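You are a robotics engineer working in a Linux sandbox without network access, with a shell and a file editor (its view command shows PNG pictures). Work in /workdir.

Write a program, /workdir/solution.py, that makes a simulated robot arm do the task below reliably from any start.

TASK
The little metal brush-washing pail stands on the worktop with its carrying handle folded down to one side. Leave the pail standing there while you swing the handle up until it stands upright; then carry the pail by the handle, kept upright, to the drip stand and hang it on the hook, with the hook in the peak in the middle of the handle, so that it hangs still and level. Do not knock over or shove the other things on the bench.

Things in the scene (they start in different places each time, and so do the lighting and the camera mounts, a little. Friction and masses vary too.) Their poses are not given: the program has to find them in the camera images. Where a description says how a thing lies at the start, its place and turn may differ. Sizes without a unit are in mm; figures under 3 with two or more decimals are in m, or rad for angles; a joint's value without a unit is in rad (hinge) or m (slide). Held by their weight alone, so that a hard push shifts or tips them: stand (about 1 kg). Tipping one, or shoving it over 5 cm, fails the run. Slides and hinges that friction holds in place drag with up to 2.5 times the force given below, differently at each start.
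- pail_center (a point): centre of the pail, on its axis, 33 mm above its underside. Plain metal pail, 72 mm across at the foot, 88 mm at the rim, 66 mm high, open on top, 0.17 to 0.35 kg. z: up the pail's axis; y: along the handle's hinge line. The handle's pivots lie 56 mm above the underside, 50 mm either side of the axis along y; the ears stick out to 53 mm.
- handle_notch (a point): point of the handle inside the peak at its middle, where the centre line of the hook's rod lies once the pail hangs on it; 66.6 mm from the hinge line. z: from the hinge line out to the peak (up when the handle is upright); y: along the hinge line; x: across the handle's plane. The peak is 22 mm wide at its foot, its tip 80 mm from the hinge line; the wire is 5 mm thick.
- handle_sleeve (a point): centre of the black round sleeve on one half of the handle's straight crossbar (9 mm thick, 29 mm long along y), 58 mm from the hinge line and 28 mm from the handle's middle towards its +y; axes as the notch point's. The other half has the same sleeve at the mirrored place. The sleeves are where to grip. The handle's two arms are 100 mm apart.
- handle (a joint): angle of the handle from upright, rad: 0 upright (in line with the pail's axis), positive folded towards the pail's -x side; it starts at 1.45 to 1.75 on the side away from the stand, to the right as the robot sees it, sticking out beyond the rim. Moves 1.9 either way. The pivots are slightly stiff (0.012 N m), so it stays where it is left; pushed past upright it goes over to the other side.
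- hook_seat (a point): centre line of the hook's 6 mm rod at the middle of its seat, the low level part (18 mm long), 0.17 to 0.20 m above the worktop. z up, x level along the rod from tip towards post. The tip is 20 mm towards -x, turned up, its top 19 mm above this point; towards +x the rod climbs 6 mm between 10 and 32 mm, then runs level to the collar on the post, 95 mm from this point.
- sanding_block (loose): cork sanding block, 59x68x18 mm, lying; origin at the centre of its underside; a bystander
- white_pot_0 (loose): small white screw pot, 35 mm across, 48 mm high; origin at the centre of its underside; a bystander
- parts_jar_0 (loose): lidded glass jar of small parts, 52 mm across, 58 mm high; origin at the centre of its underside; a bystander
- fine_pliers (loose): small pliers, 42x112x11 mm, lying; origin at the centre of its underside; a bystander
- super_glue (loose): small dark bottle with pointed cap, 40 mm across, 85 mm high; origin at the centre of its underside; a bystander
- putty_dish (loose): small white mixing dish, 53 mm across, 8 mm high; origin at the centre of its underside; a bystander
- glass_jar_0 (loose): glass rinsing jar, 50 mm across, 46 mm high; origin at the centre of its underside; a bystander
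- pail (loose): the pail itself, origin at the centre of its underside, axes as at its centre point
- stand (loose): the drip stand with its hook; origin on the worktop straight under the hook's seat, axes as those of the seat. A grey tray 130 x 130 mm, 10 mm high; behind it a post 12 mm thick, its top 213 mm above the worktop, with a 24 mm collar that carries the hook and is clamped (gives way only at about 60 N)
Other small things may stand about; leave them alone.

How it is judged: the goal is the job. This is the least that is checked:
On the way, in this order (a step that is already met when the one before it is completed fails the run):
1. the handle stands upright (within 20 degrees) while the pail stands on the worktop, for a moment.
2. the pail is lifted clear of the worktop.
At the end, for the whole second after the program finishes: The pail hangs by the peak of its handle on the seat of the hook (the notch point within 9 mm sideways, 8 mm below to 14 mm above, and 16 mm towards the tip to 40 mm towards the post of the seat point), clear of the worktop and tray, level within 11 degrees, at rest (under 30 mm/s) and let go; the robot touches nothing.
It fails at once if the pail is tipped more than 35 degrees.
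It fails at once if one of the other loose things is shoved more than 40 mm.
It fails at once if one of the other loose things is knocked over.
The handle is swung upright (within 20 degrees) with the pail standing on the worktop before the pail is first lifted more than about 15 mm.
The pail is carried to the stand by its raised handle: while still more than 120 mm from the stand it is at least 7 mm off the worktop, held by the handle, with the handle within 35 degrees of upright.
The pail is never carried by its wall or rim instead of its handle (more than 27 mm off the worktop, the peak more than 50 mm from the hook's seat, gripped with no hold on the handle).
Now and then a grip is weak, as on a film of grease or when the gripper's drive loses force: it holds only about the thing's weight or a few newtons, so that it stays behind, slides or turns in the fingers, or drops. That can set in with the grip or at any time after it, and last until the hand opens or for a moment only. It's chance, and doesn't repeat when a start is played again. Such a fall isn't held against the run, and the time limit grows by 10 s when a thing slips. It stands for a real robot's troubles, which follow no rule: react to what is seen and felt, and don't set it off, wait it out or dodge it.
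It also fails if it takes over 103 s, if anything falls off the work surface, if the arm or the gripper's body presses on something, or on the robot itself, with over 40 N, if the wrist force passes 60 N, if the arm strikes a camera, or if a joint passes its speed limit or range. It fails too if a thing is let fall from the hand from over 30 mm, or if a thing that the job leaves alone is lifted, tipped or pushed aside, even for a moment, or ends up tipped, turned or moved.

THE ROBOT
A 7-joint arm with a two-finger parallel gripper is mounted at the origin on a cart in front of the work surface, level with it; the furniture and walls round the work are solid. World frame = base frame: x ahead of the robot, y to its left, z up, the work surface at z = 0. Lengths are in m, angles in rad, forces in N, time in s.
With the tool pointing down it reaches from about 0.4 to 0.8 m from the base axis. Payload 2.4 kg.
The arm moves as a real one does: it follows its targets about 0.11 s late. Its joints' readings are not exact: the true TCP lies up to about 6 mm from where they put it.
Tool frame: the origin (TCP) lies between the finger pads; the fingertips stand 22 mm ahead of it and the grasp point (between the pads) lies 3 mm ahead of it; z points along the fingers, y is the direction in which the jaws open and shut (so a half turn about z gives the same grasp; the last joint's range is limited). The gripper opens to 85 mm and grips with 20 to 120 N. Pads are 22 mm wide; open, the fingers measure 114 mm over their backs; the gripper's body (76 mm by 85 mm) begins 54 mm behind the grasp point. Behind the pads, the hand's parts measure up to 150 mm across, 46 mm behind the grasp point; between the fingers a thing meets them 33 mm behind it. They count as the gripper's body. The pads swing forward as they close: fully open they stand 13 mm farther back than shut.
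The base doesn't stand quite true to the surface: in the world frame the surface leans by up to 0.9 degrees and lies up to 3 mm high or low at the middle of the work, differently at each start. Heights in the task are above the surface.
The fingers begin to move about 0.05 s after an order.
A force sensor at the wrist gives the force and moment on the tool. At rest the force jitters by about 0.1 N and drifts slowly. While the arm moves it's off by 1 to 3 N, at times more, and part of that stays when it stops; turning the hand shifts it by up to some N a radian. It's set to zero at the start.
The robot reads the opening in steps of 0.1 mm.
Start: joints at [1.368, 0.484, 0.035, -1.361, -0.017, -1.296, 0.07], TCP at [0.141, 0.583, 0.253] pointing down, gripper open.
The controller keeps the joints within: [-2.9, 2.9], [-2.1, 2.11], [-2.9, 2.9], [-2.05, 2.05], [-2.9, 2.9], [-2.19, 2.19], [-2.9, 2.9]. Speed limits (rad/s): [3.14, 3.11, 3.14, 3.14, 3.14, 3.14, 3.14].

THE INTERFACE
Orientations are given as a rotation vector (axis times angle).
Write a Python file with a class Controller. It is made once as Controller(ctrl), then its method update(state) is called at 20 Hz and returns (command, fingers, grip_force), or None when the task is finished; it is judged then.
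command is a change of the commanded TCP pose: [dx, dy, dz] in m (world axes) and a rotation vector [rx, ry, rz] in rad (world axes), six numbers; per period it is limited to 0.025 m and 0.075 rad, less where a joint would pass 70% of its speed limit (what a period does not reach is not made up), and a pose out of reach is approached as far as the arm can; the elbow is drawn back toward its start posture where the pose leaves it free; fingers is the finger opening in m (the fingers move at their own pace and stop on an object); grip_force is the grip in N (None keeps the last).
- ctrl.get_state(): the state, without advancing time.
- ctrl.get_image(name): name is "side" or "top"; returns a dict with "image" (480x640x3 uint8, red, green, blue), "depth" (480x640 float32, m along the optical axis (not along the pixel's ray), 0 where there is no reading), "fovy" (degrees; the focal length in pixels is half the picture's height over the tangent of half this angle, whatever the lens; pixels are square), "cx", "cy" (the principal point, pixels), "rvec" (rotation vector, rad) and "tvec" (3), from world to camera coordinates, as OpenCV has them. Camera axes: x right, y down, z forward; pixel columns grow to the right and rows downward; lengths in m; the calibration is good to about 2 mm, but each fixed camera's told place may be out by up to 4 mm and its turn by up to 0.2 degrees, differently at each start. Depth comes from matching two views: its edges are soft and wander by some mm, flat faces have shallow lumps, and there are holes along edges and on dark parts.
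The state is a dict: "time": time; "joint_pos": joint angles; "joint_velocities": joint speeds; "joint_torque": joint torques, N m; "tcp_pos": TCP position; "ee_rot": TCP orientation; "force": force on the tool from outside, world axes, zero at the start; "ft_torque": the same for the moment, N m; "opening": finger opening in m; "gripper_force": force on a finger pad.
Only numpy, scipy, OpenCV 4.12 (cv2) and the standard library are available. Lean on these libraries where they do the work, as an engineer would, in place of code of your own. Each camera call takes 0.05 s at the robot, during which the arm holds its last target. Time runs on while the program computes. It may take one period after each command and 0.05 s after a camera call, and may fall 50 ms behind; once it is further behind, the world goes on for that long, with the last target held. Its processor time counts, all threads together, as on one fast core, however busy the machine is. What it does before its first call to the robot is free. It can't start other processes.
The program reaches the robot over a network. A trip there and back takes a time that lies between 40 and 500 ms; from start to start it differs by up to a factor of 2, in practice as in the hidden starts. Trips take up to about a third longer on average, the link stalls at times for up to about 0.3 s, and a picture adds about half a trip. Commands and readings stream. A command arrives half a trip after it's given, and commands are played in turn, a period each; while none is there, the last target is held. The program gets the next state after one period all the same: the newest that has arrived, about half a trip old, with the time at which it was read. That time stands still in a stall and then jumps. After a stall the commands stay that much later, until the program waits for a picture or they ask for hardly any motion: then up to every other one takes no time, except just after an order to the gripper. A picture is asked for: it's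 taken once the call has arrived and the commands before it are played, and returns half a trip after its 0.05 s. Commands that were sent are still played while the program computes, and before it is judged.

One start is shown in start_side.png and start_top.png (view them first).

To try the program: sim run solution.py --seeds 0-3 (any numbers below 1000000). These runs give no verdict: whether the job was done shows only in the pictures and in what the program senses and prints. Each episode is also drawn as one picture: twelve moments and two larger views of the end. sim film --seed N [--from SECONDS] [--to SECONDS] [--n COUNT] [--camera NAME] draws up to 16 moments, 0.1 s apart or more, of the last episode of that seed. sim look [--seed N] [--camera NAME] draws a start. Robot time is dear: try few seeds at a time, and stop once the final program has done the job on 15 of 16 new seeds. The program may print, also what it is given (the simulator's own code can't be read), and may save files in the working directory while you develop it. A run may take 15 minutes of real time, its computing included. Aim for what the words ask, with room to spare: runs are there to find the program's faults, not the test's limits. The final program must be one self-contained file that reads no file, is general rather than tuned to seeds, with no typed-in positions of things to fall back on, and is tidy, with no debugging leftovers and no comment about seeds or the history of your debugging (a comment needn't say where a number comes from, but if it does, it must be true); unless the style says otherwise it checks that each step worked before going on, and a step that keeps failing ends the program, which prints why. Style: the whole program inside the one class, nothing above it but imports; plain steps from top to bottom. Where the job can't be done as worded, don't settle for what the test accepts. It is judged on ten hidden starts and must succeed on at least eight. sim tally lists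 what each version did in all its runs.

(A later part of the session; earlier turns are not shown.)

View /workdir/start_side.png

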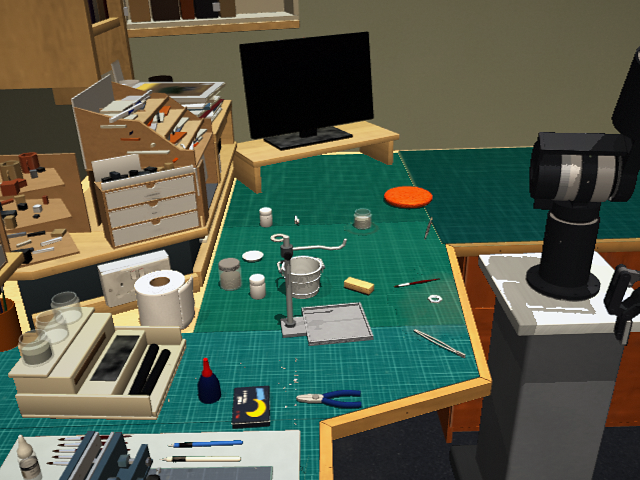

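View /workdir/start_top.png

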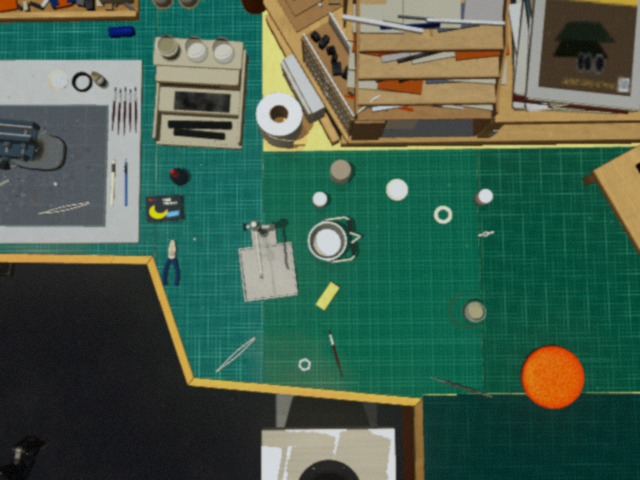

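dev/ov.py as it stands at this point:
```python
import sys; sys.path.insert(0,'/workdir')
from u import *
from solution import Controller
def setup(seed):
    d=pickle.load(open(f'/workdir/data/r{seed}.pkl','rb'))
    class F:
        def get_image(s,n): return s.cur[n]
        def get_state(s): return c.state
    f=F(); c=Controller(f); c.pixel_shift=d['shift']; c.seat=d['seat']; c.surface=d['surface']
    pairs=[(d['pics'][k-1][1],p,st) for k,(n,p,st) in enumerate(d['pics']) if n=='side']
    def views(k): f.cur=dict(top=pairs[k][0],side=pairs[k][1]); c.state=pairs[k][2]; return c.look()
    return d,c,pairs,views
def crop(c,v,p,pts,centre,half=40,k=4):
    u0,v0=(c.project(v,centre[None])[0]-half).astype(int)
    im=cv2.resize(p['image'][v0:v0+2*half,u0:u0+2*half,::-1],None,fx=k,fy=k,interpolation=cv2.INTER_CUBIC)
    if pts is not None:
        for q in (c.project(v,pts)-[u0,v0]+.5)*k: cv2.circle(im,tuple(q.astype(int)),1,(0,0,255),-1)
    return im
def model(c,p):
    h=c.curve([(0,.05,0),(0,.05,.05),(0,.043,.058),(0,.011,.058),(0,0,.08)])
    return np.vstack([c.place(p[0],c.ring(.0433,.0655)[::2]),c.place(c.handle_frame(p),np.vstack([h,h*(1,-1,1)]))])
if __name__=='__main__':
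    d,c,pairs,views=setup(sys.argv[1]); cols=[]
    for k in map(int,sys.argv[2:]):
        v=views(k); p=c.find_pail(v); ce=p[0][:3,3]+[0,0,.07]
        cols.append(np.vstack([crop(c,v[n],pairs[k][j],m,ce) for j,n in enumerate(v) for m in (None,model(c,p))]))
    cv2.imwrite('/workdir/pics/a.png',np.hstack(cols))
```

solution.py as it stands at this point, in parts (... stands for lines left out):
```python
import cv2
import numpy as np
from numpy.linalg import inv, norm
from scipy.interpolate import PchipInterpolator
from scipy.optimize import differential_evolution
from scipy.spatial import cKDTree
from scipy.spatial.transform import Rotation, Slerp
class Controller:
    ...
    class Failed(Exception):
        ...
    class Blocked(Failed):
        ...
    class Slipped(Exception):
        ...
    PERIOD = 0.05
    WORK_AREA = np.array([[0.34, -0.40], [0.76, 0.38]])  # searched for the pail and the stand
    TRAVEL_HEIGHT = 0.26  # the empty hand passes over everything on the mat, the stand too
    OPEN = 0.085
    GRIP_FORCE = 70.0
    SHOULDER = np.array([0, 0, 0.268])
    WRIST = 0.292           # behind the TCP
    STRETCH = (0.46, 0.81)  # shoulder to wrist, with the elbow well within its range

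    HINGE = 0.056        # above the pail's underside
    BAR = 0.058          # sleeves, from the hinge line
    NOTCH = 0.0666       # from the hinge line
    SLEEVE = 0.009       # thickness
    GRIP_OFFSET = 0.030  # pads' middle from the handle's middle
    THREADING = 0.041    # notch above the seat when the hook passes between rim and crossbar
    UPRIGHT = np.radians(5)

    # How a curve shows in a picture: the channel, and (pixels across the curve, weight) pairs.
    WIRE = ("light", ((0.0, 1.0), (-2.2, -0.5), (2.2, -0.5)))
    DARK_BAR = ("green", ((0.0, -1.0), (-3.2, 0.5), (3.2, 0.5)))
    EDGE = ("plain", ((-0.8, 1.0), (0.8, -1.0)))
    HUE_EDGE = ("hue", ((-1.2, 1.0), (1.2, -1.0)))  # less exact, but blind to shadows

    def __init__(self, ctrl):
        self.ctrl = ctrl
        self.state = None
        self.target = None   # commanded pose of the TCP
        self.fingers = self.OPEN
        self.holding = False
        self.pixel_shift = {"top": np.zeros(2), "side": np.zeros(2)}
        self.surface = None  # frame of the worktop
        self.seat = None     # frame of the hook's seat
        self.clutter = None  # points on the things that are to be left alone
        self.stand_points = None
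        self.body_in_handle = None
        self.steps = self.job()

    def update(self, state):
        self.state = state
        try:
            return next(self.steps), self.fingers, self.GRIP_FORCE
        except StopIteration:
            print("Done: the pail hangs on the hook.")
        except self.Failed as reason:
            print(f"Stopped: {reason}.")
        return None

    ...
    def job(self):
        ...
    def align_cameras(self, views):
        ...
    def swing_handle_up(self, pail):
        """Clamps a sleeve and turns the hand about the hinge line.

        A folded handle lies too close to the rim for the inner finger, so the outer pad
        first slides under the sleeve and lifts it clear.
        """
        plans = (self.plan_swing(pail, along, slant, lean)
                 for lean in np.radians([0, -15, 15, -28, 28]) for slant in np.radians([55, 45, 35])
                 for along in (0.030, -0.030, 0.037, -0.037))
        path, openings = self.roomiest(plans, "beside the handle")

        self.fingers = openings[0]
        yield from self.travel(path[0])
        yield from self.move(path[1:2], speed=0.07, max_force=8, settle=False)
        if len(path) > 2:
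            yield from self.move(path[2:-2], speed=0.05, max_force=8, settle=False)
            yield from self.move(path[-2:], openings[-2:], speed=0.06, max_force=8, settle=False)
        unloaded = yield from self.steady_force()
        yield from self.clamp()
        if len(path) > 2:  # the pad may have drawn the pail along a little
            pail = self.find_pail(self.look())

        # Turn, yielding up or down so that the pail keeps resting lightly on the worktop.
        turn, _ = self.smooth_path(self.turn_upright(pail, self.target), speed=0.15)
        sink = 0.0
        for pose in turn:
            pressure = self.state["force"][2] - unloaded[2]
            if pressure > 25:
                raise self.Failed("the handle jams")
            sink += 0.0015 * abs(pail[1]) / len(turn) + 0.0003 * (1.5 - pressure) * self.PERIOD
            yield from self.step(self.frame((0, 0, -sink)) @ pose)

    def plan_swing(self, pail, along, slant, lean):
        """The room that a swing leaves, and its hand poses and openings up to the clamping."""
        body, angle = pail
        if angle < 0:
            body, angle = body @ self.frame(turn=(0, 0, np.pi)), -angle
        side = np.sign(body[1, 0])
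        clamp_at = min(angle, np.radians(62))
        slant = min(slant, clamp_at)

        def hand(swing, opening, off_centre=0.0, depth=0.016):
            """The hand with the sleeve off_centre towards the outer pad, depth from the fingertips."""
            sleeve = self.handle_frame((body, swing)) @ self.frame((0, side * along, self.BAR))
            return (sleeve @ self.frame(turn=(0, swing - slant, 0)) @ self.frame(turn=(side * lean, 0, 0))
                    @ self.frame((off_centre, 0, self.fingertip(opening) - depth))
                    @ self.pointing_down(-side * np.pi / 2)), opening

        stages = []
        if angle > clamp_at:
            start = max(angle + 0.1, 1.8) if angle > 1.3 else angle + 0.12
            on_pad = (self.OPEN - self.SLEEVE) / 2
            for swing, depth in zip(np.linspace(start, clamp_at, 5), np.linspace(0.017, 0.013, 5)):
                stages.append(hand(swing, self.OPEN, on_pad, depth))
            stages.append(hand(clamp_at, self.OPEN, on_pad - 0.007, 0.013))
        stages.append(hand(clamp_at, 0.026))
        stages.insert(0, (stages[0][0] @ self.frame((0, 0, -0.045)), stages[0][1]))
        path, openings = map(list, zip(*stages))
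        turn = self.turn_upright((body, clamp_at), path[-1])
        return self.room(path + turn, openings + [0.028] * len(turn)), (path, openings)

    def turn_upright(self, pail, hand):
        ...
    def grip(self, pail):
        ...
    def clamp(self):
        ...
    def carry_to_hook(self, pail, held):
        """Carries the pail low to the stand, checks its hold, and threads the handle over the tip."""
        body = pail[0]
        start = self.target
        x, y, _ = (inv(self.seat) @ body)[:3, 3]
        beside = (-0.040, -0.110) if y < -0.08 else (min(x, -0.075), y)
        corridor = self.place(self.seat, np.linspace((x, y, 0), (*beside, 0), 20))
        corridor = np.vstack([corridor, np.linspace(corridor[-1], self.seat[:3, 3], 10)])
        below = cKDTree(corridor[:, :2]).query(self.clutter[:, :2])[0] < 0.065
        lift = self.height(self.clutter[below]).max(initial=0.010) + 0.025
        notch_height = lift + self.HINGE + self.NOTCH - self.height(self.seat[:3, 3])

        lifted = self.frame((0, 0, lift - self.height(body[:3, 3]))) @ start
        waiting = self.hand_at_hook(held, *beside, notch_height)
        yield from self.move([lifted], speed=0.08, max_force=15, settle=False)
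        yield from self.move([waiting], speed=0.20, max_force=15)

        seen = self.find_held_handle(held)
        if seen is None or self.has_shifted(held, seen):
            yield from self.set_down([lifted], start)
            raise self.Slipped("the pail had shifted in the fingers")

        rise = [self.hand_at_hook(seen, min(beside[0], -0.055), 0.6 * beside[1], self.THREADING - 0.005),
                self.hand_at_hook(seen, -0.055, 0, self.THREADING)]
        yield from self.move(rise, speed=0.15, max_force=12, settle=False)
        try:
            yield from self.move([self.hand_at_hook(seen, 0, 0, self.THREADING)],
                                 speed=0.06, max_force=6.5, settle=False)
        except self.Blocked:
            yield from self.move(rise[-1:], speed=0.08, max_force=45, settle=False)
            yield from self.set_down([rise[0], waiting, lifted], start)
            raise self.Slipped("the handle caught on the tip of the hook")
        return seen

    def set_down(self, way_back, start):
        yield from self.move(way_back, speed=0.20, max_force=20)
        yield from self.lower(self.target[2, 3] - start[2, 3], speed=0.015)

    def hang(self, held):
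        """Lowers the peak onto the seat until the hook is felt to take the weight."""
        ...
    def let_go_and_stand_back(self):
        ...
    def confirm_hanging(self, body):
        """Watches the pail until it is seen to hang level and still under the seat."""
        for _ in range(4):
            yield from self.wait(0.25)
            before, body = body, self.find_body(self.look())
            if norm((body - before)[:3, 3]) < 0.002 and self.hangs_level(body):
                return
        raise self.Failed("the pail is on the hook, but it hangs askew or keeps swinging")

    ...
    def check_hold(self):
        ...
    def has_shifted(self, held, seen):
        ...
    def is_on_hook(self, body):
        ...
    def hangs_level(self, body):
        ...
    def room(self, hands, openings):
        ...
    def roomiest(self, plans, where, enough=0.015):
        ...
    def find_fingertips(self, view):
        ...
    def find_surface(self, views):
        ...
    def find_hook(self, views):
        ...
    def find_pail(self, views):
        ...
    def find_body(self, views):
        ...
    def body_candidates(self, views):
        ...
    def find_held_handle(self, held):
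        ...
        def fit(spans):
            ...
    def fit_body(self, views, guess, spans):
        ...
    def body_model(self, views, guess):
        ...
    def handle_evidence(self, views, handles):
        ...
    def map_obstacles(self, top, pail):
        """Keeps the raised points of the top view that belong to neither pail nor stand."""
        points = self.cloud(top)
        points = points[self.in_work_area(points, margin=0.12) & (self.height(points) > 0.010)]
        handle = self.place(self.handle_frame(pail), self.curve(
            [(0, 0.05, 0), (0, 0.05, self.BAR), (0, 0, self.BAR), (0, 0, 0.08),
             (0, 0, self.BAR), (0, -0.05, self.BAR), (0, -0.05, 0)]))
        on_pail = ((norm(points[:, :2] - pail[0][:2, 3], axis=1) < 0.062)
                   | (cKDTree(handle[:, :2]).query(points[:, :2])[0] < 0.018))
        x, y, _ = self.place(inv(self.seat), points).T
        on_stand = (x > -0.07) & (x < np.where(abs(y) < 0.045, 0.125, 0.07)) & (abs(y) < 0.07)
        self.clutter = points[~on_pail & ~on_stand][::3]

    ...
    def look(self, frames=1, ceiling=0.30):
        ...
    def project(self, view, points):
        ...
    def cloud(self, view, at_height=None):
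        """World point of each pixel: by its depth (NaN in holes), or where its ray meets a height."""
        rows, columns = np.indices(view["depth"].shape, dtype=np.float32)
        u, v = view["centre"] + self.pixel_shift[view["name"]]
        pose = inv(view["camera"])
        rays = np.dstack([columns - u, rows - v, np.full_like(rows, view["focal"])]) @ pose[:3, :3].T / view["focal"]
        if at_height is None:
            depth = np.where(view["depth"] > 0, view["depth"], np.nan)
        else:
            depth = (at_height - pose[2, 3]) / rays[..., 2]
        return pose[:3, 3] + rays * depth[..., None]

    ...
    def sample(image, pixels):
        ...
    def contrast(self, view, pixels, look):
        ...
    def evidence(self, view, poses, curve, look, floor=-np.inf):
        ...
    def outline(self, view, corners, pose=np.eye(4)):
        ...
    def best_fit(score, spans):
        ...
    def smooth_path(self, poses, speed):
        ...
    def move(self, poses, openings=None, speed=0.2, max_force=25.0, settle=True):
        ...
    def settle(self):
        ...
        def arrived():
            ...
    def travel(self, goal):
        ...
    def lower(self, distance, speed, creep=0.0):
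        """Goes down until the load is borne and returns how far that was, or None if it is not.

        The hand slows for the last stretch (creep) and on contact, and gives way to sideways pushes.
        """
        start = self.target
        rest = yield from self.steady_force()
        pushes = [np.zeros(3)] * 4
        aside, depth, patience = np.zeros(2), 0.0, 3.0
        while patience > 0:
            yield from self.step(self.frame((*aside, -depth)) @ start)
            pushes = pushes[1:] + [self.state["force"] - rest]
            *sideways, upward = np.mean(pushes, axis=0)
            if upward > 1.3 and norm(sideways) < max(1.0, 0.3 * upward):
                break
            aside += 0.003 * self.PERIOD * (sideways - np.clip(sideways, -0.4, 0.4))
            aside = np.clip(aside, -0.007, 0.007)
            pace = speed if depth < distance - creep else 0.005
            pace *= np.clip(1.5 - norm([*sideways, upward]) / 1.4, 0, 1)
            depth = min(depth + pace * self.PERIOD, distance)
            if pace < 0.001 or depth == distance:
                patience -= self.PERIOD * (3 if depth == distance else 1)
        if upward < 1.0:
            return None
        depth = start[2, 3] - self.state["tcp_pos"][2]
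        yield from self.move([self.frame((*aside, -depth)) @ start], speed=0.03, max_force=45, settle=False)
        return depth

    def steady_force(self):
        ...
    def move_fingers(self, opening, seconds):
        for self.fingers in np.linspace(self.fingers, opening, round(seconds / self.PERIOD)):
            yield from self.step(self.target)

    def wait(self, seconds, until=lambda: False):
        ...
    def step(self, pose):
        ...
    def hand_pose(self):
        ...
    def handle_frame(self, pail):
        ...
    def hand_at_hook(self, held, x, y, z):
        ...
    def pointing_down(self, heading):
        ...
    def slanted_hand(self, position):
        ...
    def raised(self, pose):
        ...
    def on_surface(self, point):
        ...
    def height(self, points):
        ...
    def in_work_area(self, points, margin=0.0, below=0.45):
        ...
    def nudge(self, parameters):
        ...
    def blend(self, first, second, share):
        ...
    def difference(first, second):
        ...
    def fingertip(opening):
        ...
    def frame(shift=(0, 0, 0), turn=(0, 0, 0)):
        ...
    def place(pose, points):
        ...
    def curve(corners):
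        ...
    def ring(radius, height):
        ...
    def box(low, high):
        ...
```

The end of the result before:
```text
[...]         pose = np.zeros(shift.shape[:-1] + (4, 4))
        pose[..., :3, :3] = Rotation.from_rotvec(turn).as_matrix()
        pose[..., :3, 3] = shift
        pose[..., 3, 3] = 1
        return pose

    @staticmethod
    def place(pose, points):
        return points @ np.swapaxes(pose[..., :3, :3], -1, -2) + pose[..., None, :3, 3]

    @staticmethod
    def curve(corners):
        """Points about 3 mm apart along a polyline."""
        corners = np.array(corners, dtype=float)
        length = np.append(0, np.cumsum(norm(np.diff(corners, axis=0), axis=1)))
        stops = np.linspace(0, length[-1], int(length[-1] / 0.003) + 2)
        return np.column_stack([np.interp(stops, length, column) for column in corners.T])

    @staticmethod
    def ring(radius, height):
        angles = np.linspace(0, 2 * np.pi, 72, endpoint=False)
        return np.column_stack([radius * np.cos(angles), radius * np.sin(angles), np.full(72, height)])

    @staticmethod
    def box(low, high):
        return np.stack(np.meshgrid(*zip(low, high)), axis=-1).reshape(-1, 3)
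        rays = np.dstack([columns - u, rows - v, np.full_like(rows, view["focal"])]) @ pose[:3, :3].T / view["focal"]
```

```bash
cd /workdir; python3 - <<'E'
s=open('solution.py').read()
def rep(a,b):
    global s
    assert s.count(a)==1,(a,s.count(a)); s=s.replace(a,b)
a=s.index("        body = pail[0]\n        start = self.target"); b=s.index("        yield from self.move([lifted], speed=0.08")
s=s[:a]+'''        start = self.target
        x, y, _ = (inv(self.seat) @ pail[0])[:3, 3]
        if y < -0.08:  # to the right of the hook
            places = [(-0.040, -0.110), (-0.015, -0.110), (0.010, -0.110)]
        else:
            places = [(min(x, -0.075), y), (min(x, -0.055), y)]
        plans = (self.plan_carry(pail[0], held, place) for place in places)
        beside, lifted, waiting = self.roomiest(plans, "next to the stand", enough=0.008)
'''+s[b:]
rep('''    def set_down(''','''    def plan_carry(self, body, held, beside):
        """The room at a waiting place (x, y from the seat), and the poses that pass over the clutter to it."""
        stop = self.seat @ (*beside, 0, 1)
        corridor = self.curve([body[:3, 3], stop[:3], self.seat[:3, 3]])
        below = cKDTree(corridor[:, :2]).query(self.clutter[:, :2])[0] < 0.065
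        lift = self.height(self.clutter[below]).max(initial=0.010) + 0.025
        lifted = self.frame((0, 0, lift - self.height(body[:3, 3]))) @ self.target
        waiting = self.hand_at_hook(held, *beside, lift + self.HINGE + self.NOTCH - self.height(self.seat[:3, 3]))
        return self.room([waiting], [self.SLEEVE]), (beside, lifted, waiting)

    def set_down(''')
rep("min(beside[0], -0.055), 0.6 * beside[1], self.THREADING - 0.005)","min(beside[0], -0.045), 0.6 * beside[1], self.THREADING - 0.003)")
rep("self.move(rise, speed=0.15, max_force=12, settle=False)","self.move(rise, speed=0.15, max_force=12)")
rep('''        rays = np.dstack([columns - u, rows - v, np.full_like(rows, view["focal"])]) @ pose[:3, :3].T / view["focal"]''','''        rays = np.dstack([(columns - u) / view["focal"], (rows - v) / view["focal"], np.ones_like(rows)])
        rays = rays @ pose[:3, :3].T''')
rep('''        for self.fingers in np.linspace(self.fingers, opening, round(seconds / self.PERIOD)):
''','''        for width in np.linspace(self.fingers, opening, round(seconds / self.PERIOD)):
            self.fingers = width
''')
rep('''        self.stand_points = None
        self.body_in_handle = None''','''        self.stand_points = None    # points on the hook and the post
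        self.body_in_handle = None  # pose of the gripped pail's body in its handle's frame''')
rep('''        except StopIteration:
            print("Done: the pail hangs on the hook.")
''','''        except StopIteration:
            print("Done.")
''')
rep('''and self.hangs_level(body):
                return
''','''and self.hangs_level(body):
                print(f"The pail hangs still, {np.degrees(np.arccos(body[2, 2])):.1f} degrees off level.")
                return
''')
rep('''        if len(path) > 2:
            yield''','''        if folded:
            yield''')
rep("        if len(path) > 2:  # the pad","        if folded:  # the pad")
rep('''"beside the handle")

''','''"beside the handle")
        folded = abs(pail[1]) > self.CLEAR_OF_RIM

''')
rep("min(angle, np.radians(62))","min(angle, self.CLEAR_OF_RIM)")
rep("    UPRIGHT = np.radians(5)\n","    UPRIGHT = np.radians(5)        # handle angles: good enough to carry the pail\n    CLEAR_OF_RIM = np.radians(62)  # raised enough for both fingers to close on a sleeve\n")
open('solution.py','w').write(s)
E
sed -n 318,470p solution.py; sim run solution.py --seeds 100-103
```

```text
            raise self.Slipped("the sleeve is not between the fingers")

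    def has_shifted(self, held, seen):
        change = inv(held) @ seen
        turn = Rotation.from_matrix(change[:3, :3]).magnitude()
        sleeve = change @ (0, -self.GRIP_OFFSET, self.BAR, 1)
        return turn > np.radians(7) or self.BAR - sleeve[2] > 0.008

    def is_on_hook(self, body):
        return self.height(body[:3, 3]) > 0.03

    def hangs_level(self, body):
        x, y, z, _ = inv(self.seat) @ body @ (0, 0, self.HINGE + self.NOTCH, 1)
        level = body[2, 2] > np.cos(np.radians(8))
        return level and -0.015 < x < 0.032 and abs(y) < 0.007 and -0.007 < z < 0.009

    def room(self, hands, openings):
        """Least distance from the hand, taken as boxes, to clutter and stand; -1 if out of reach."""
        wrists = self.place(np.array(hands), np.array([[0, 0, -self.WRIST]]))[:, 0]
        stretch = norm(wrists - self.SHOULDER, axis=1)
        if stretch.min() < self.STRETCH[0] or stretch.max() > self.STRETCH[1]:
            return -1.0
        obstacles = np.vstack([self.clutter, self.stand_points])
        obstacles = obstacles[norm(obstacles - hands[0][:3, 3], axis=1) < 0.40]
        on_the_way = [(self.frame((0, 0, up)) @ hands[0], openings[0]) for up in (0.04, 0.08)]
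        room = 1.0
        for hand, opening in [*on_the_way, *zip(hands, openings)]:
            points = self.place(inv(hand), obstacles)
            points[:, :2] = np.abs(points[:, :2])
            tip, half = self.fingertip(opening), opening / 2
            for corner in ((0.011, half + 0.015, tip), (0.018, half + 0.033, tip - 0.043),
                           (0.020, 0.072, tip - 0.075), (0.038, 0.043, -0.051), (0.09, 0.09, -0.22)):
                room = norm(np.maximum(points - corner, 0), axis=1).min(initial=room)
        return room

    def roomiest(self, plans, where, enough=0.015):
        """Of (room, plan) pairs, the first plan with enough room, or else the one with most."""
        best = (0.001, None)
        for room, plan in plans:
            if room > enough:
                return plan
            if room > best[0]:
                best = (room, plan)
        if best[1] is None:
            raise self.Failed(f"there is no room or reach for the hand {where}")
        return best[1]

    # ------------------------------------------------------------------ finding things

    def find_fingertips(self, view):
        """Pixels by which the shut fingertips lie off their expected place; None if they are unclear."""
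        # The outline of the slanted tips: the upper finger's back adds to it, the lower corner is rounded.
        tips = self.box((-0.0115, -0.010, 0.0), (0.0115, 0.004, 0.0225))
        outline = self.project(view, self.outline(view, self.place(self.hand_pose(), tips)))
        shifts = np.mgrid[-8:8:0.25, -8:8:0.25].reshape(2, -1).T
        scores = self.contrast(view, outline + shifts[:, None], self.HUE_EDGE).mean(-1)
        rough = shifts[np.argmax(scores)]
        if scores.max() < 0.9 or scores[norm(shifts - rough, axis=1) > 3].max() > 0.92 * scores.max():
            return None
        fine, _ = self.best_fit(
            lambda q: self.contrast(view, outline + rough + q[:, None], self.EDGE).mean(-1), [1.2, 1.2])
        return rough + fine

    def find_surface(self, views):
        """Fits a plane to the green mat in each depth picture and averages the two."""
        planes = []
        for view in views.values():
            points = self.cloud(view)
            mat = points[self.in_work_area(points) & (abs(points[..., 2]) < 0.025) & (view["plain"] < -25)]
            if len(mat) < 1000:
                raise self.Failed("the worktop is not in view")
            planes.append(np.linalg.lstsq(np.c_[mat[:, :2], np.ones(len(mat))], mat[:, 2], rcond=None)[0])
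        slope_x, slope_y, level = np.mean(planes, axis=0)
        return self.frame((0, 0, level), (slope_y, -slope_x, 0))

    def find_hook(self, views):
        """Finds the tray as the widest patch that is not mat, then fits tray, post and hook."""
        top, side = views["top"], views["side"]
        points = self.cloud(top)
        width = cv2.distanceTransform(np.uint8(cv2.medianBlur(top["plain"], 5) > -22), cv2.DIST_L2, 5)
        middle = points.reshape(-1, 3)[np.argmax(width * self.in_work_area(points, below=0.03))]
        guess = self.on_surface(middle)

        square = self.outline(top, self.box((-0.066, -0.066, 0.005), (0.066, 0.066, 0.005)), guess)
        step, _ = self.best_fit(
            lambda q: self.evidence(top, guess @ self.nudge(q), square, self.EDGE) / len(square),
            [0.015, 0.015, 0, 0, 0, np.pi / 4])
        tall = points[points[..., 2] > 0.12]
        turns = [guess @ self.nudge(step) @ self.frame(turn=(0, 0, k * np.pi / 2)) for k in range(4)]
        guess = max(turns, key=lambda pose: np.sum(
            norm(self.place(inv(pose), tall)[:, :2] - (0.095, 0), axis=1) < 0.02))

        tray = self.box((-0.066, -0.066, 0), (0.066, 0.066, 0.010))
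        post = np.vstack([self.ring(0.0063, 0.025), self.ring(0.0063, 0.213)]) + (0.095, 0, 0)
        edges = [(view, self.outline(view, part, guess))
                 for view, part in ((top, tray), (side, tray), (side, post))]
        step, score = self.best_fit(
            lambda q: sum(self.evidence(view, guess @ self.nudge(q), edge, self.EDGE) / len(edge)
                          for view, edge in edges) / len(edges),
            [0.004, 0.004, 0.010, 0, 0, 0.03])
        stand = guess @ self.nudge(step)

        hook = self.curve([(-0.020, 0, 0.016), (-0.018, 0, 0.007), (-0.009, 0, 0), (0.010, 0, 0),
                           (0.032, 0, 0.006), (0.080, 0, 0.006)])
        seats = stand @ self.frame(np.outer(np.arange(0.163, 0.207, 0.00025), (0, 0, 1)))
        scores = self.evidence(side, seats, hook, self.WIRE) / len(hook)
        if score < 1.0 or scores.max() < 0.8:
            raise self.Failed("the stand and its hook were not found")
        seat = seats[np.argmax(scores)] @ self.frame((0, 0, -0.002))  # the rod is brightest along its top
        pole = self.place(stand, self.curve([(0.095, 0, 0), (0.095, 0, 0.213)]))
        self.stand_points = np.vstack([self.place(seat, hook + (0, y, 0.003)) for y in (-0.003, 0.003)]
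                                      + [pole + offset for offset in self.ring(0.012, 0)[::8]])
        return seat

    def find_pail(self, views):
        """Fits the pail's body, then the heading and angle of its handle."""
        body = self.find_body(views)
        yaw, angle = np.mgrid[-np.pi / 2:np.pi / 2:0.06, -1.9:1.9:0.08].reshape(2, -1)
        turned = body @ self.frame(turn=np.outer(yaw, (0, 0, 1)))
        best = np.argmax(self.handle_evidence(views, self.handle_frame((turned, angle))))
        body, angle = turned[best], angle[best]
        step, score = self.best_fit(
            lambda q: self.handle_evidence(views, self.handle_frame((body @ self.nudge(q), angle + q[:, 6]))),
            [0, 0, 0, 0, 0, 0.08, 0.12])
        if score < 0.5 and not self.is_on_hook(body):
            raise self.Failed("the pail's handle was not found")
        return body @ self.nudge(step), angle + step[6]

    def find_body(self, views):
        for body, score in self.body_candidates(views):
            if score > 0.9:
                return body
        raise self.Failed("the pail was not found standing or hanging upright")

    def body_candidates(self, views):
        """Yields fits of the body: at the rings that the depth shows at rim height, then on the hook."""
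        top = views["top"]
        heights = self.height(self.cloud(top))
        near_arm = cv2.dilate(top["hidden"], np.ones((15, 15))) > 0
        rim_high = np.float32(((heights > 0.025) & (heights < 0.095) | (top["depth"] == 0)) & ~near_arm)
        radius = 0.0433 * top["focal"] / (inv(top["camera"])[2, 3] - 0.065)
        distance = np.hypot(*np.mgrid[-25:26, -25:26])
        ring, hollow = abs(distance - radius) < 1.2, distance < 0.65 * radius
        rims = self.cloud(top, at_height=0.065)
        response = cv2.filter2D(rim_high, -1, ring / ring.sum() - 0.7 * hollow / hollow.sum())
        response *= self.in_work_area(rims)
        for _ in range(3):
            _, strength, _, (column, row) = cv2.minMaxLoc(response)
            if strength < 0.45:
                break
            cv2.circle(response, (column, row), 8, 0, -1)
            guess = self.on_surface(rims[row, column])
            fit = self.fit_body(views, guess, [0.010, 0.010, 0.010, 0, 0, 0])
seed 100: ran (49.25 s, 1.92 s of it while the program computed)
  peaks (forces smoothed over 0.04 s; joint_speed as a share of its limit): {'wrist_N': 7.7, 'joint_speed': 0.53}
  printed:
    The pail hangs still, 1.6 degrees off level.
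    Done.
seed 101: ran (48.48 s, 1.39 s of it while the program computed)
  peaks (forces smoothed over 0.04 s; joint_speed as a share of its limit): {'wrist_N': 7.84, 'joint_speed': 0.53}
  printed:
    The pail hangs still, 0.0 degrees off level.
    Done.
seed 102: ran (49.35 s, 1.62 s of it while the program computed)
  peaks (forces smoothed over 0.04 s; joint_speed as a share of its limit): {'wrist_N': 6.43, 'joint_speed': 0.58}
  printed:
    The pail hangs still, 1.3 degrees off level.
    Done.
seed 103: ran (50.97 s, 1.48 s of it while the program computed)
  peaks (forces smoothed over 0.04 s; joint_speed as a share of its limit): {'wrist_N': 6.5, 'joint_speed': 0.5}
  printed:
    The pail hangs still, 0.6 degrees off level.
    Done.
seed 100 drawn, picture: /workdir/pics/film_40_100.png
seed 101 drawn, picture: /workdir/pics/film_40_101.png
seed 102 drawn, picture: /workdir/pics/film_40_102.png
seed 103 drawn, picture: /workdir/pics/film_40_103.png
4 run
```

```bash
cd /workdir; python3 - <<'E'
import cv2,numpy as np
for k in range(1,37):
    im=cv2.imread(f'pics/look_{k}.png')[...,::-1].astype(np.float32); pl=np.minimum(im[...,0]-im[...,1],0); hue=100*pl/(im[...,1]+10); o=[]
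    for m in (cv2.medianBlur(pl,5)>-22, cv2.medianBlur(hue,5)>-22):
        w=cv2.distanceTransform(np.uint8(m),cv2.DIST_L2,5)[160:325,185:490].copy(); _,a,_,p=cv2.minMaxLoc(w); cv2.circle(w,p,45,0,-1); o.append('%4.1f %-10s next %4.1f'%(a,p,w.max()))
    mat=np.median(pl[200:300,400:480]); print(k+5,' | '.join(o),'mat',mat,'hue %.0f'%np.median(hue[200:300,400:480]))
E
```

```text
6 27.0 (42, 118)  next 19.0 | 27.2 (42, 119)  next 19.4 mat -73.0 hue -76
7 27.4 (54, 57)   next 19.6 | 27.8 (55, 60)   next 19.8 mat -73.0 hue -78
8 27.0 (58, 108)  next 19.0 | 27.0 (58, 108)  next 19.6 mat -81.0 hue -77
9 27.0 (36, 109)  next 19.6 | 27.2 (36, 109)  next 19.6 mat -79.0 hue -77
10 27.0 (61, 103)  next 19.6 | 27.2 (61, 103)  next 19.6 mat -72.0 hue -73
11 27.4 (98, 95)   next 19.8 | 27.4 (97, 97)   next 19.8 mat -66.0 hue -75
12 26.4 (72, 92)   next 19.0 | 27.0 (72, 92)   next 19.6 mat -77.0 hue -78
13 27.0 (13, 97)   next 19.4 | 27.0 (13, 97)   next 19.6 mat -72.0 hue -74
14 28.0 (39, 142)  next 19.8 | 28.0 (39, 142)  next 19.8 mat -72.0 hue -75
15 27.0 (86, 89)   next 19.8 | 27.4 (86, 90)   next 19.8 mat -79.0 hue -72
16 26.8 (89, 63)   next 19.0 | 27.0 (89, 64)   next 19.6 mat -81.0 hue -76
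17 28.0 (62, 114)  next 19.8 | 28.0 (62, 114)  next 19.8 mat -64.0 hue -69
18 27.0 (118, 120) next 19.0 | 27.0 (118, 120) next 19.6 mat -66.0 hue -74
19 27.0 (58, 101)  next 19.8 | 27.0 (58, 101)  next 19.8 mat -68.0 hue -76
20 27.2 (123, 112) next 19.6 | 27.2 (124, 114) next 19.6 mat -55.0 hue -63
21 27.0 (31, 117)  next 19.6 | 27.0 (31, 117)  next 19.6 mat -70.0 hue -76
22 27.2 (32, 127)  next 18.6 | 27.2 (32, 128)  next 19.0 mat -81.0 hue -78
23 27.4 (85, 93)   next 19.6 | 27.2 (85, 93)   next 19.6 mat -66.0 hue -74
24 27.0 (88, 103)  next 19.6 | 27.2 (88, 103)  next 19.8 mat -79.0 hue -78
25 27.2 (111, 102) next 19.0 | 27.2 (111, 102) next 19.6 mat -68.0 hue -69
26 26.8 (48, 62)   next 19.0 | 27.0 (48, 62)   next 19.6 mat -69.0 hue -74
27 27.0 (47, 108)  next 19.0 | 27.2 (46, 111)  next 19.4 mat -70.0 hue -77
28 27.0 (62, 98)   next 19.4 | 27.2 (63, 101)  next 19.6 mat -77.0 hue -78
29 27.0 (42, 67)   next 19.6 | 27.0 (42, 67)   next 19.6 mat -69.0 hue -76
30 27.0 (63, 84)   next 19.0 | 27.0 (63, 85)   next 19.6 mat -69.0 hue -75
31 27.0 (88, 63)   next 19.6 | 27.2 (88, 62)   next 19.6 mat -80.0 hue -78
32 26.8 (60, 45)   next 19.4 | 27.0 (60, 44)   next 19.4 mat -76.0 hue -80
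33 27.0 (56, 128)  next 19.6 | 27.0 (56, 127)  next 19.6 mat -80.0 hue -80
34 27.2 (51, 60)   next 19.6 | 27.2 (51, 60)   next 19.6 mat -73.0 hue -71
35 27.2 (117, 77)  next 19.6 | 27.2 (116, 74)  next 19.8 mat -67.0 hue -71
36 27.0 (91, 71)   next 19.6 | 27.0 (91, 71)   next 19.6 mat -71.0 hue -72
37 26.8 (70, 56)   next 19.6 | 27.0 (70, 56)   next 19.6 mat -71.0 hue -78
38 27.0 (118, 124) next 19.6 | 27.0 (117, 124) next 19.6 mat -67.0 hue -72
39 27.0 (89, 65)   next 19.4 | 27.2 (89, 65)   next 19.6 mat -83.0 hue -77
40 27.0 (49, 80)   next 19.8 | 27.4 (48, 83)   next 19.8 mat -71.0 hue -73
41 27.0 (52, 56)   next 19.6 | 27.0 (52, 55)   next 19.8 mat -60.0 hue -68
```

```bash
cd /workdir; python3 - <<'E'
s=open('solution.py').read()
def rep(a,b):
    global s
    assert s.count(a)==1,(a,s.count(a)); s=s.replace(a,b)
rep("[0.004, 0.004, 0.010, 0, 0, 0.03]","[0.005, 0.005, 0.016, 0, 0, 0.03]")
rep("if score < 1.0 or scores.max() < 0.8:","if score < 0.8 or scores.max() < 0.8:")
rep("        stand = guess @ self.nudge(step)\n","        stand = guess @ self.nudge(step)\n        self.surface = stand  # more exact in height than the depth pictures\n")
rep('''        points = points[self.in_work_area(points, margin=0.12) & (self.height(points) > 0.010)]
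''','''        points[..., 2] -= np.median(self.height(points[self.in_work_area(points)]))  # most of them are mat
        points = points[self.in_work_area(points, margin=0.12) & (self.height(points) > 0.010)]
''')
open('solution.py','w').write(s)
E
cd dev; cat > st5.py <<'E'
from ov import *
for seed in [0,1,2,3,4,5,16,23,35,39,41]:
    d,c,pairs,views=setup(seed); sh=c.pixel_shift; c.pixel_shift={k:np.zeros(2) for k in sh}
    v=views(0); c.surface=old=c.find_surface(v); c.pixel_shift=sh; seat=c.find_hook(v); c.seat=seat; p=c.find_pail(v); c.map_obstacles(v['top'],p)
    hs=c.height(c.clutter[c.in_work_area(c.clutter)])
    print(seed,'stand above depth plane %.1f'%((np.linalg.inv(old)@c.surface)[2,3]*1e3),'pail height %.1f'%(c.height(p[0][:3,3])*1e3),'seat change',((seat-d['seat'])[:3,3]*1e3).round(1),len(hs),'tallest %.0f'%(np.percentile(hs,98)*1e3))
E
OMP_NUM_THREADS=1 python3 st5.py
```

```text
0 stand above depth plane 1.8 pail height 3.3 seat change [-0.1  0.1  0. ] 733 tallest 63
1 stand above depth plane -0.7 pail height 2.3 seat change [-0.1 -0.2  0.1] 705 tallest 63
2 stand above depth plane 2.6 pail height 3.0 seat change [-0.  -0.3 -0.2] 672 tallest 61
3 stand above depth plane -1.3 pail height 1.8 seat change [-0.   0.  -0.1] 688 tallest 64
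4 stand above depth plane 3.7 pail height 2.2 seat change [ 0.  -0.  -0.2] 745 tallest 61
5 stand above depth plane 2.6 pail height 2.3 seat change [-0.1 -0.   0.1] 733 tallest 63
16 stand above depth plane 3.0 pail height 0.9 seat change [-0.1 -0.1 -0.1] 621 tallest 61
23 stand above depth plane 1.8 pail height 1.5 seat change [ 0.   0.1 -0. ] 663 tallest 62
35 stand above depth plane -2.1 pail height 1.8 seat change [0.1 0.1 0.3] 604 tallest 61
39 stand above depth plane -2.1 pail height 1.7 seat change [-0.1  0.1 -0.1] 749 tallest 62
41 stand above depth plane -1.9 pail height 1.8 seat change [-0.   0.2  0.1] 719 tallest 63
```

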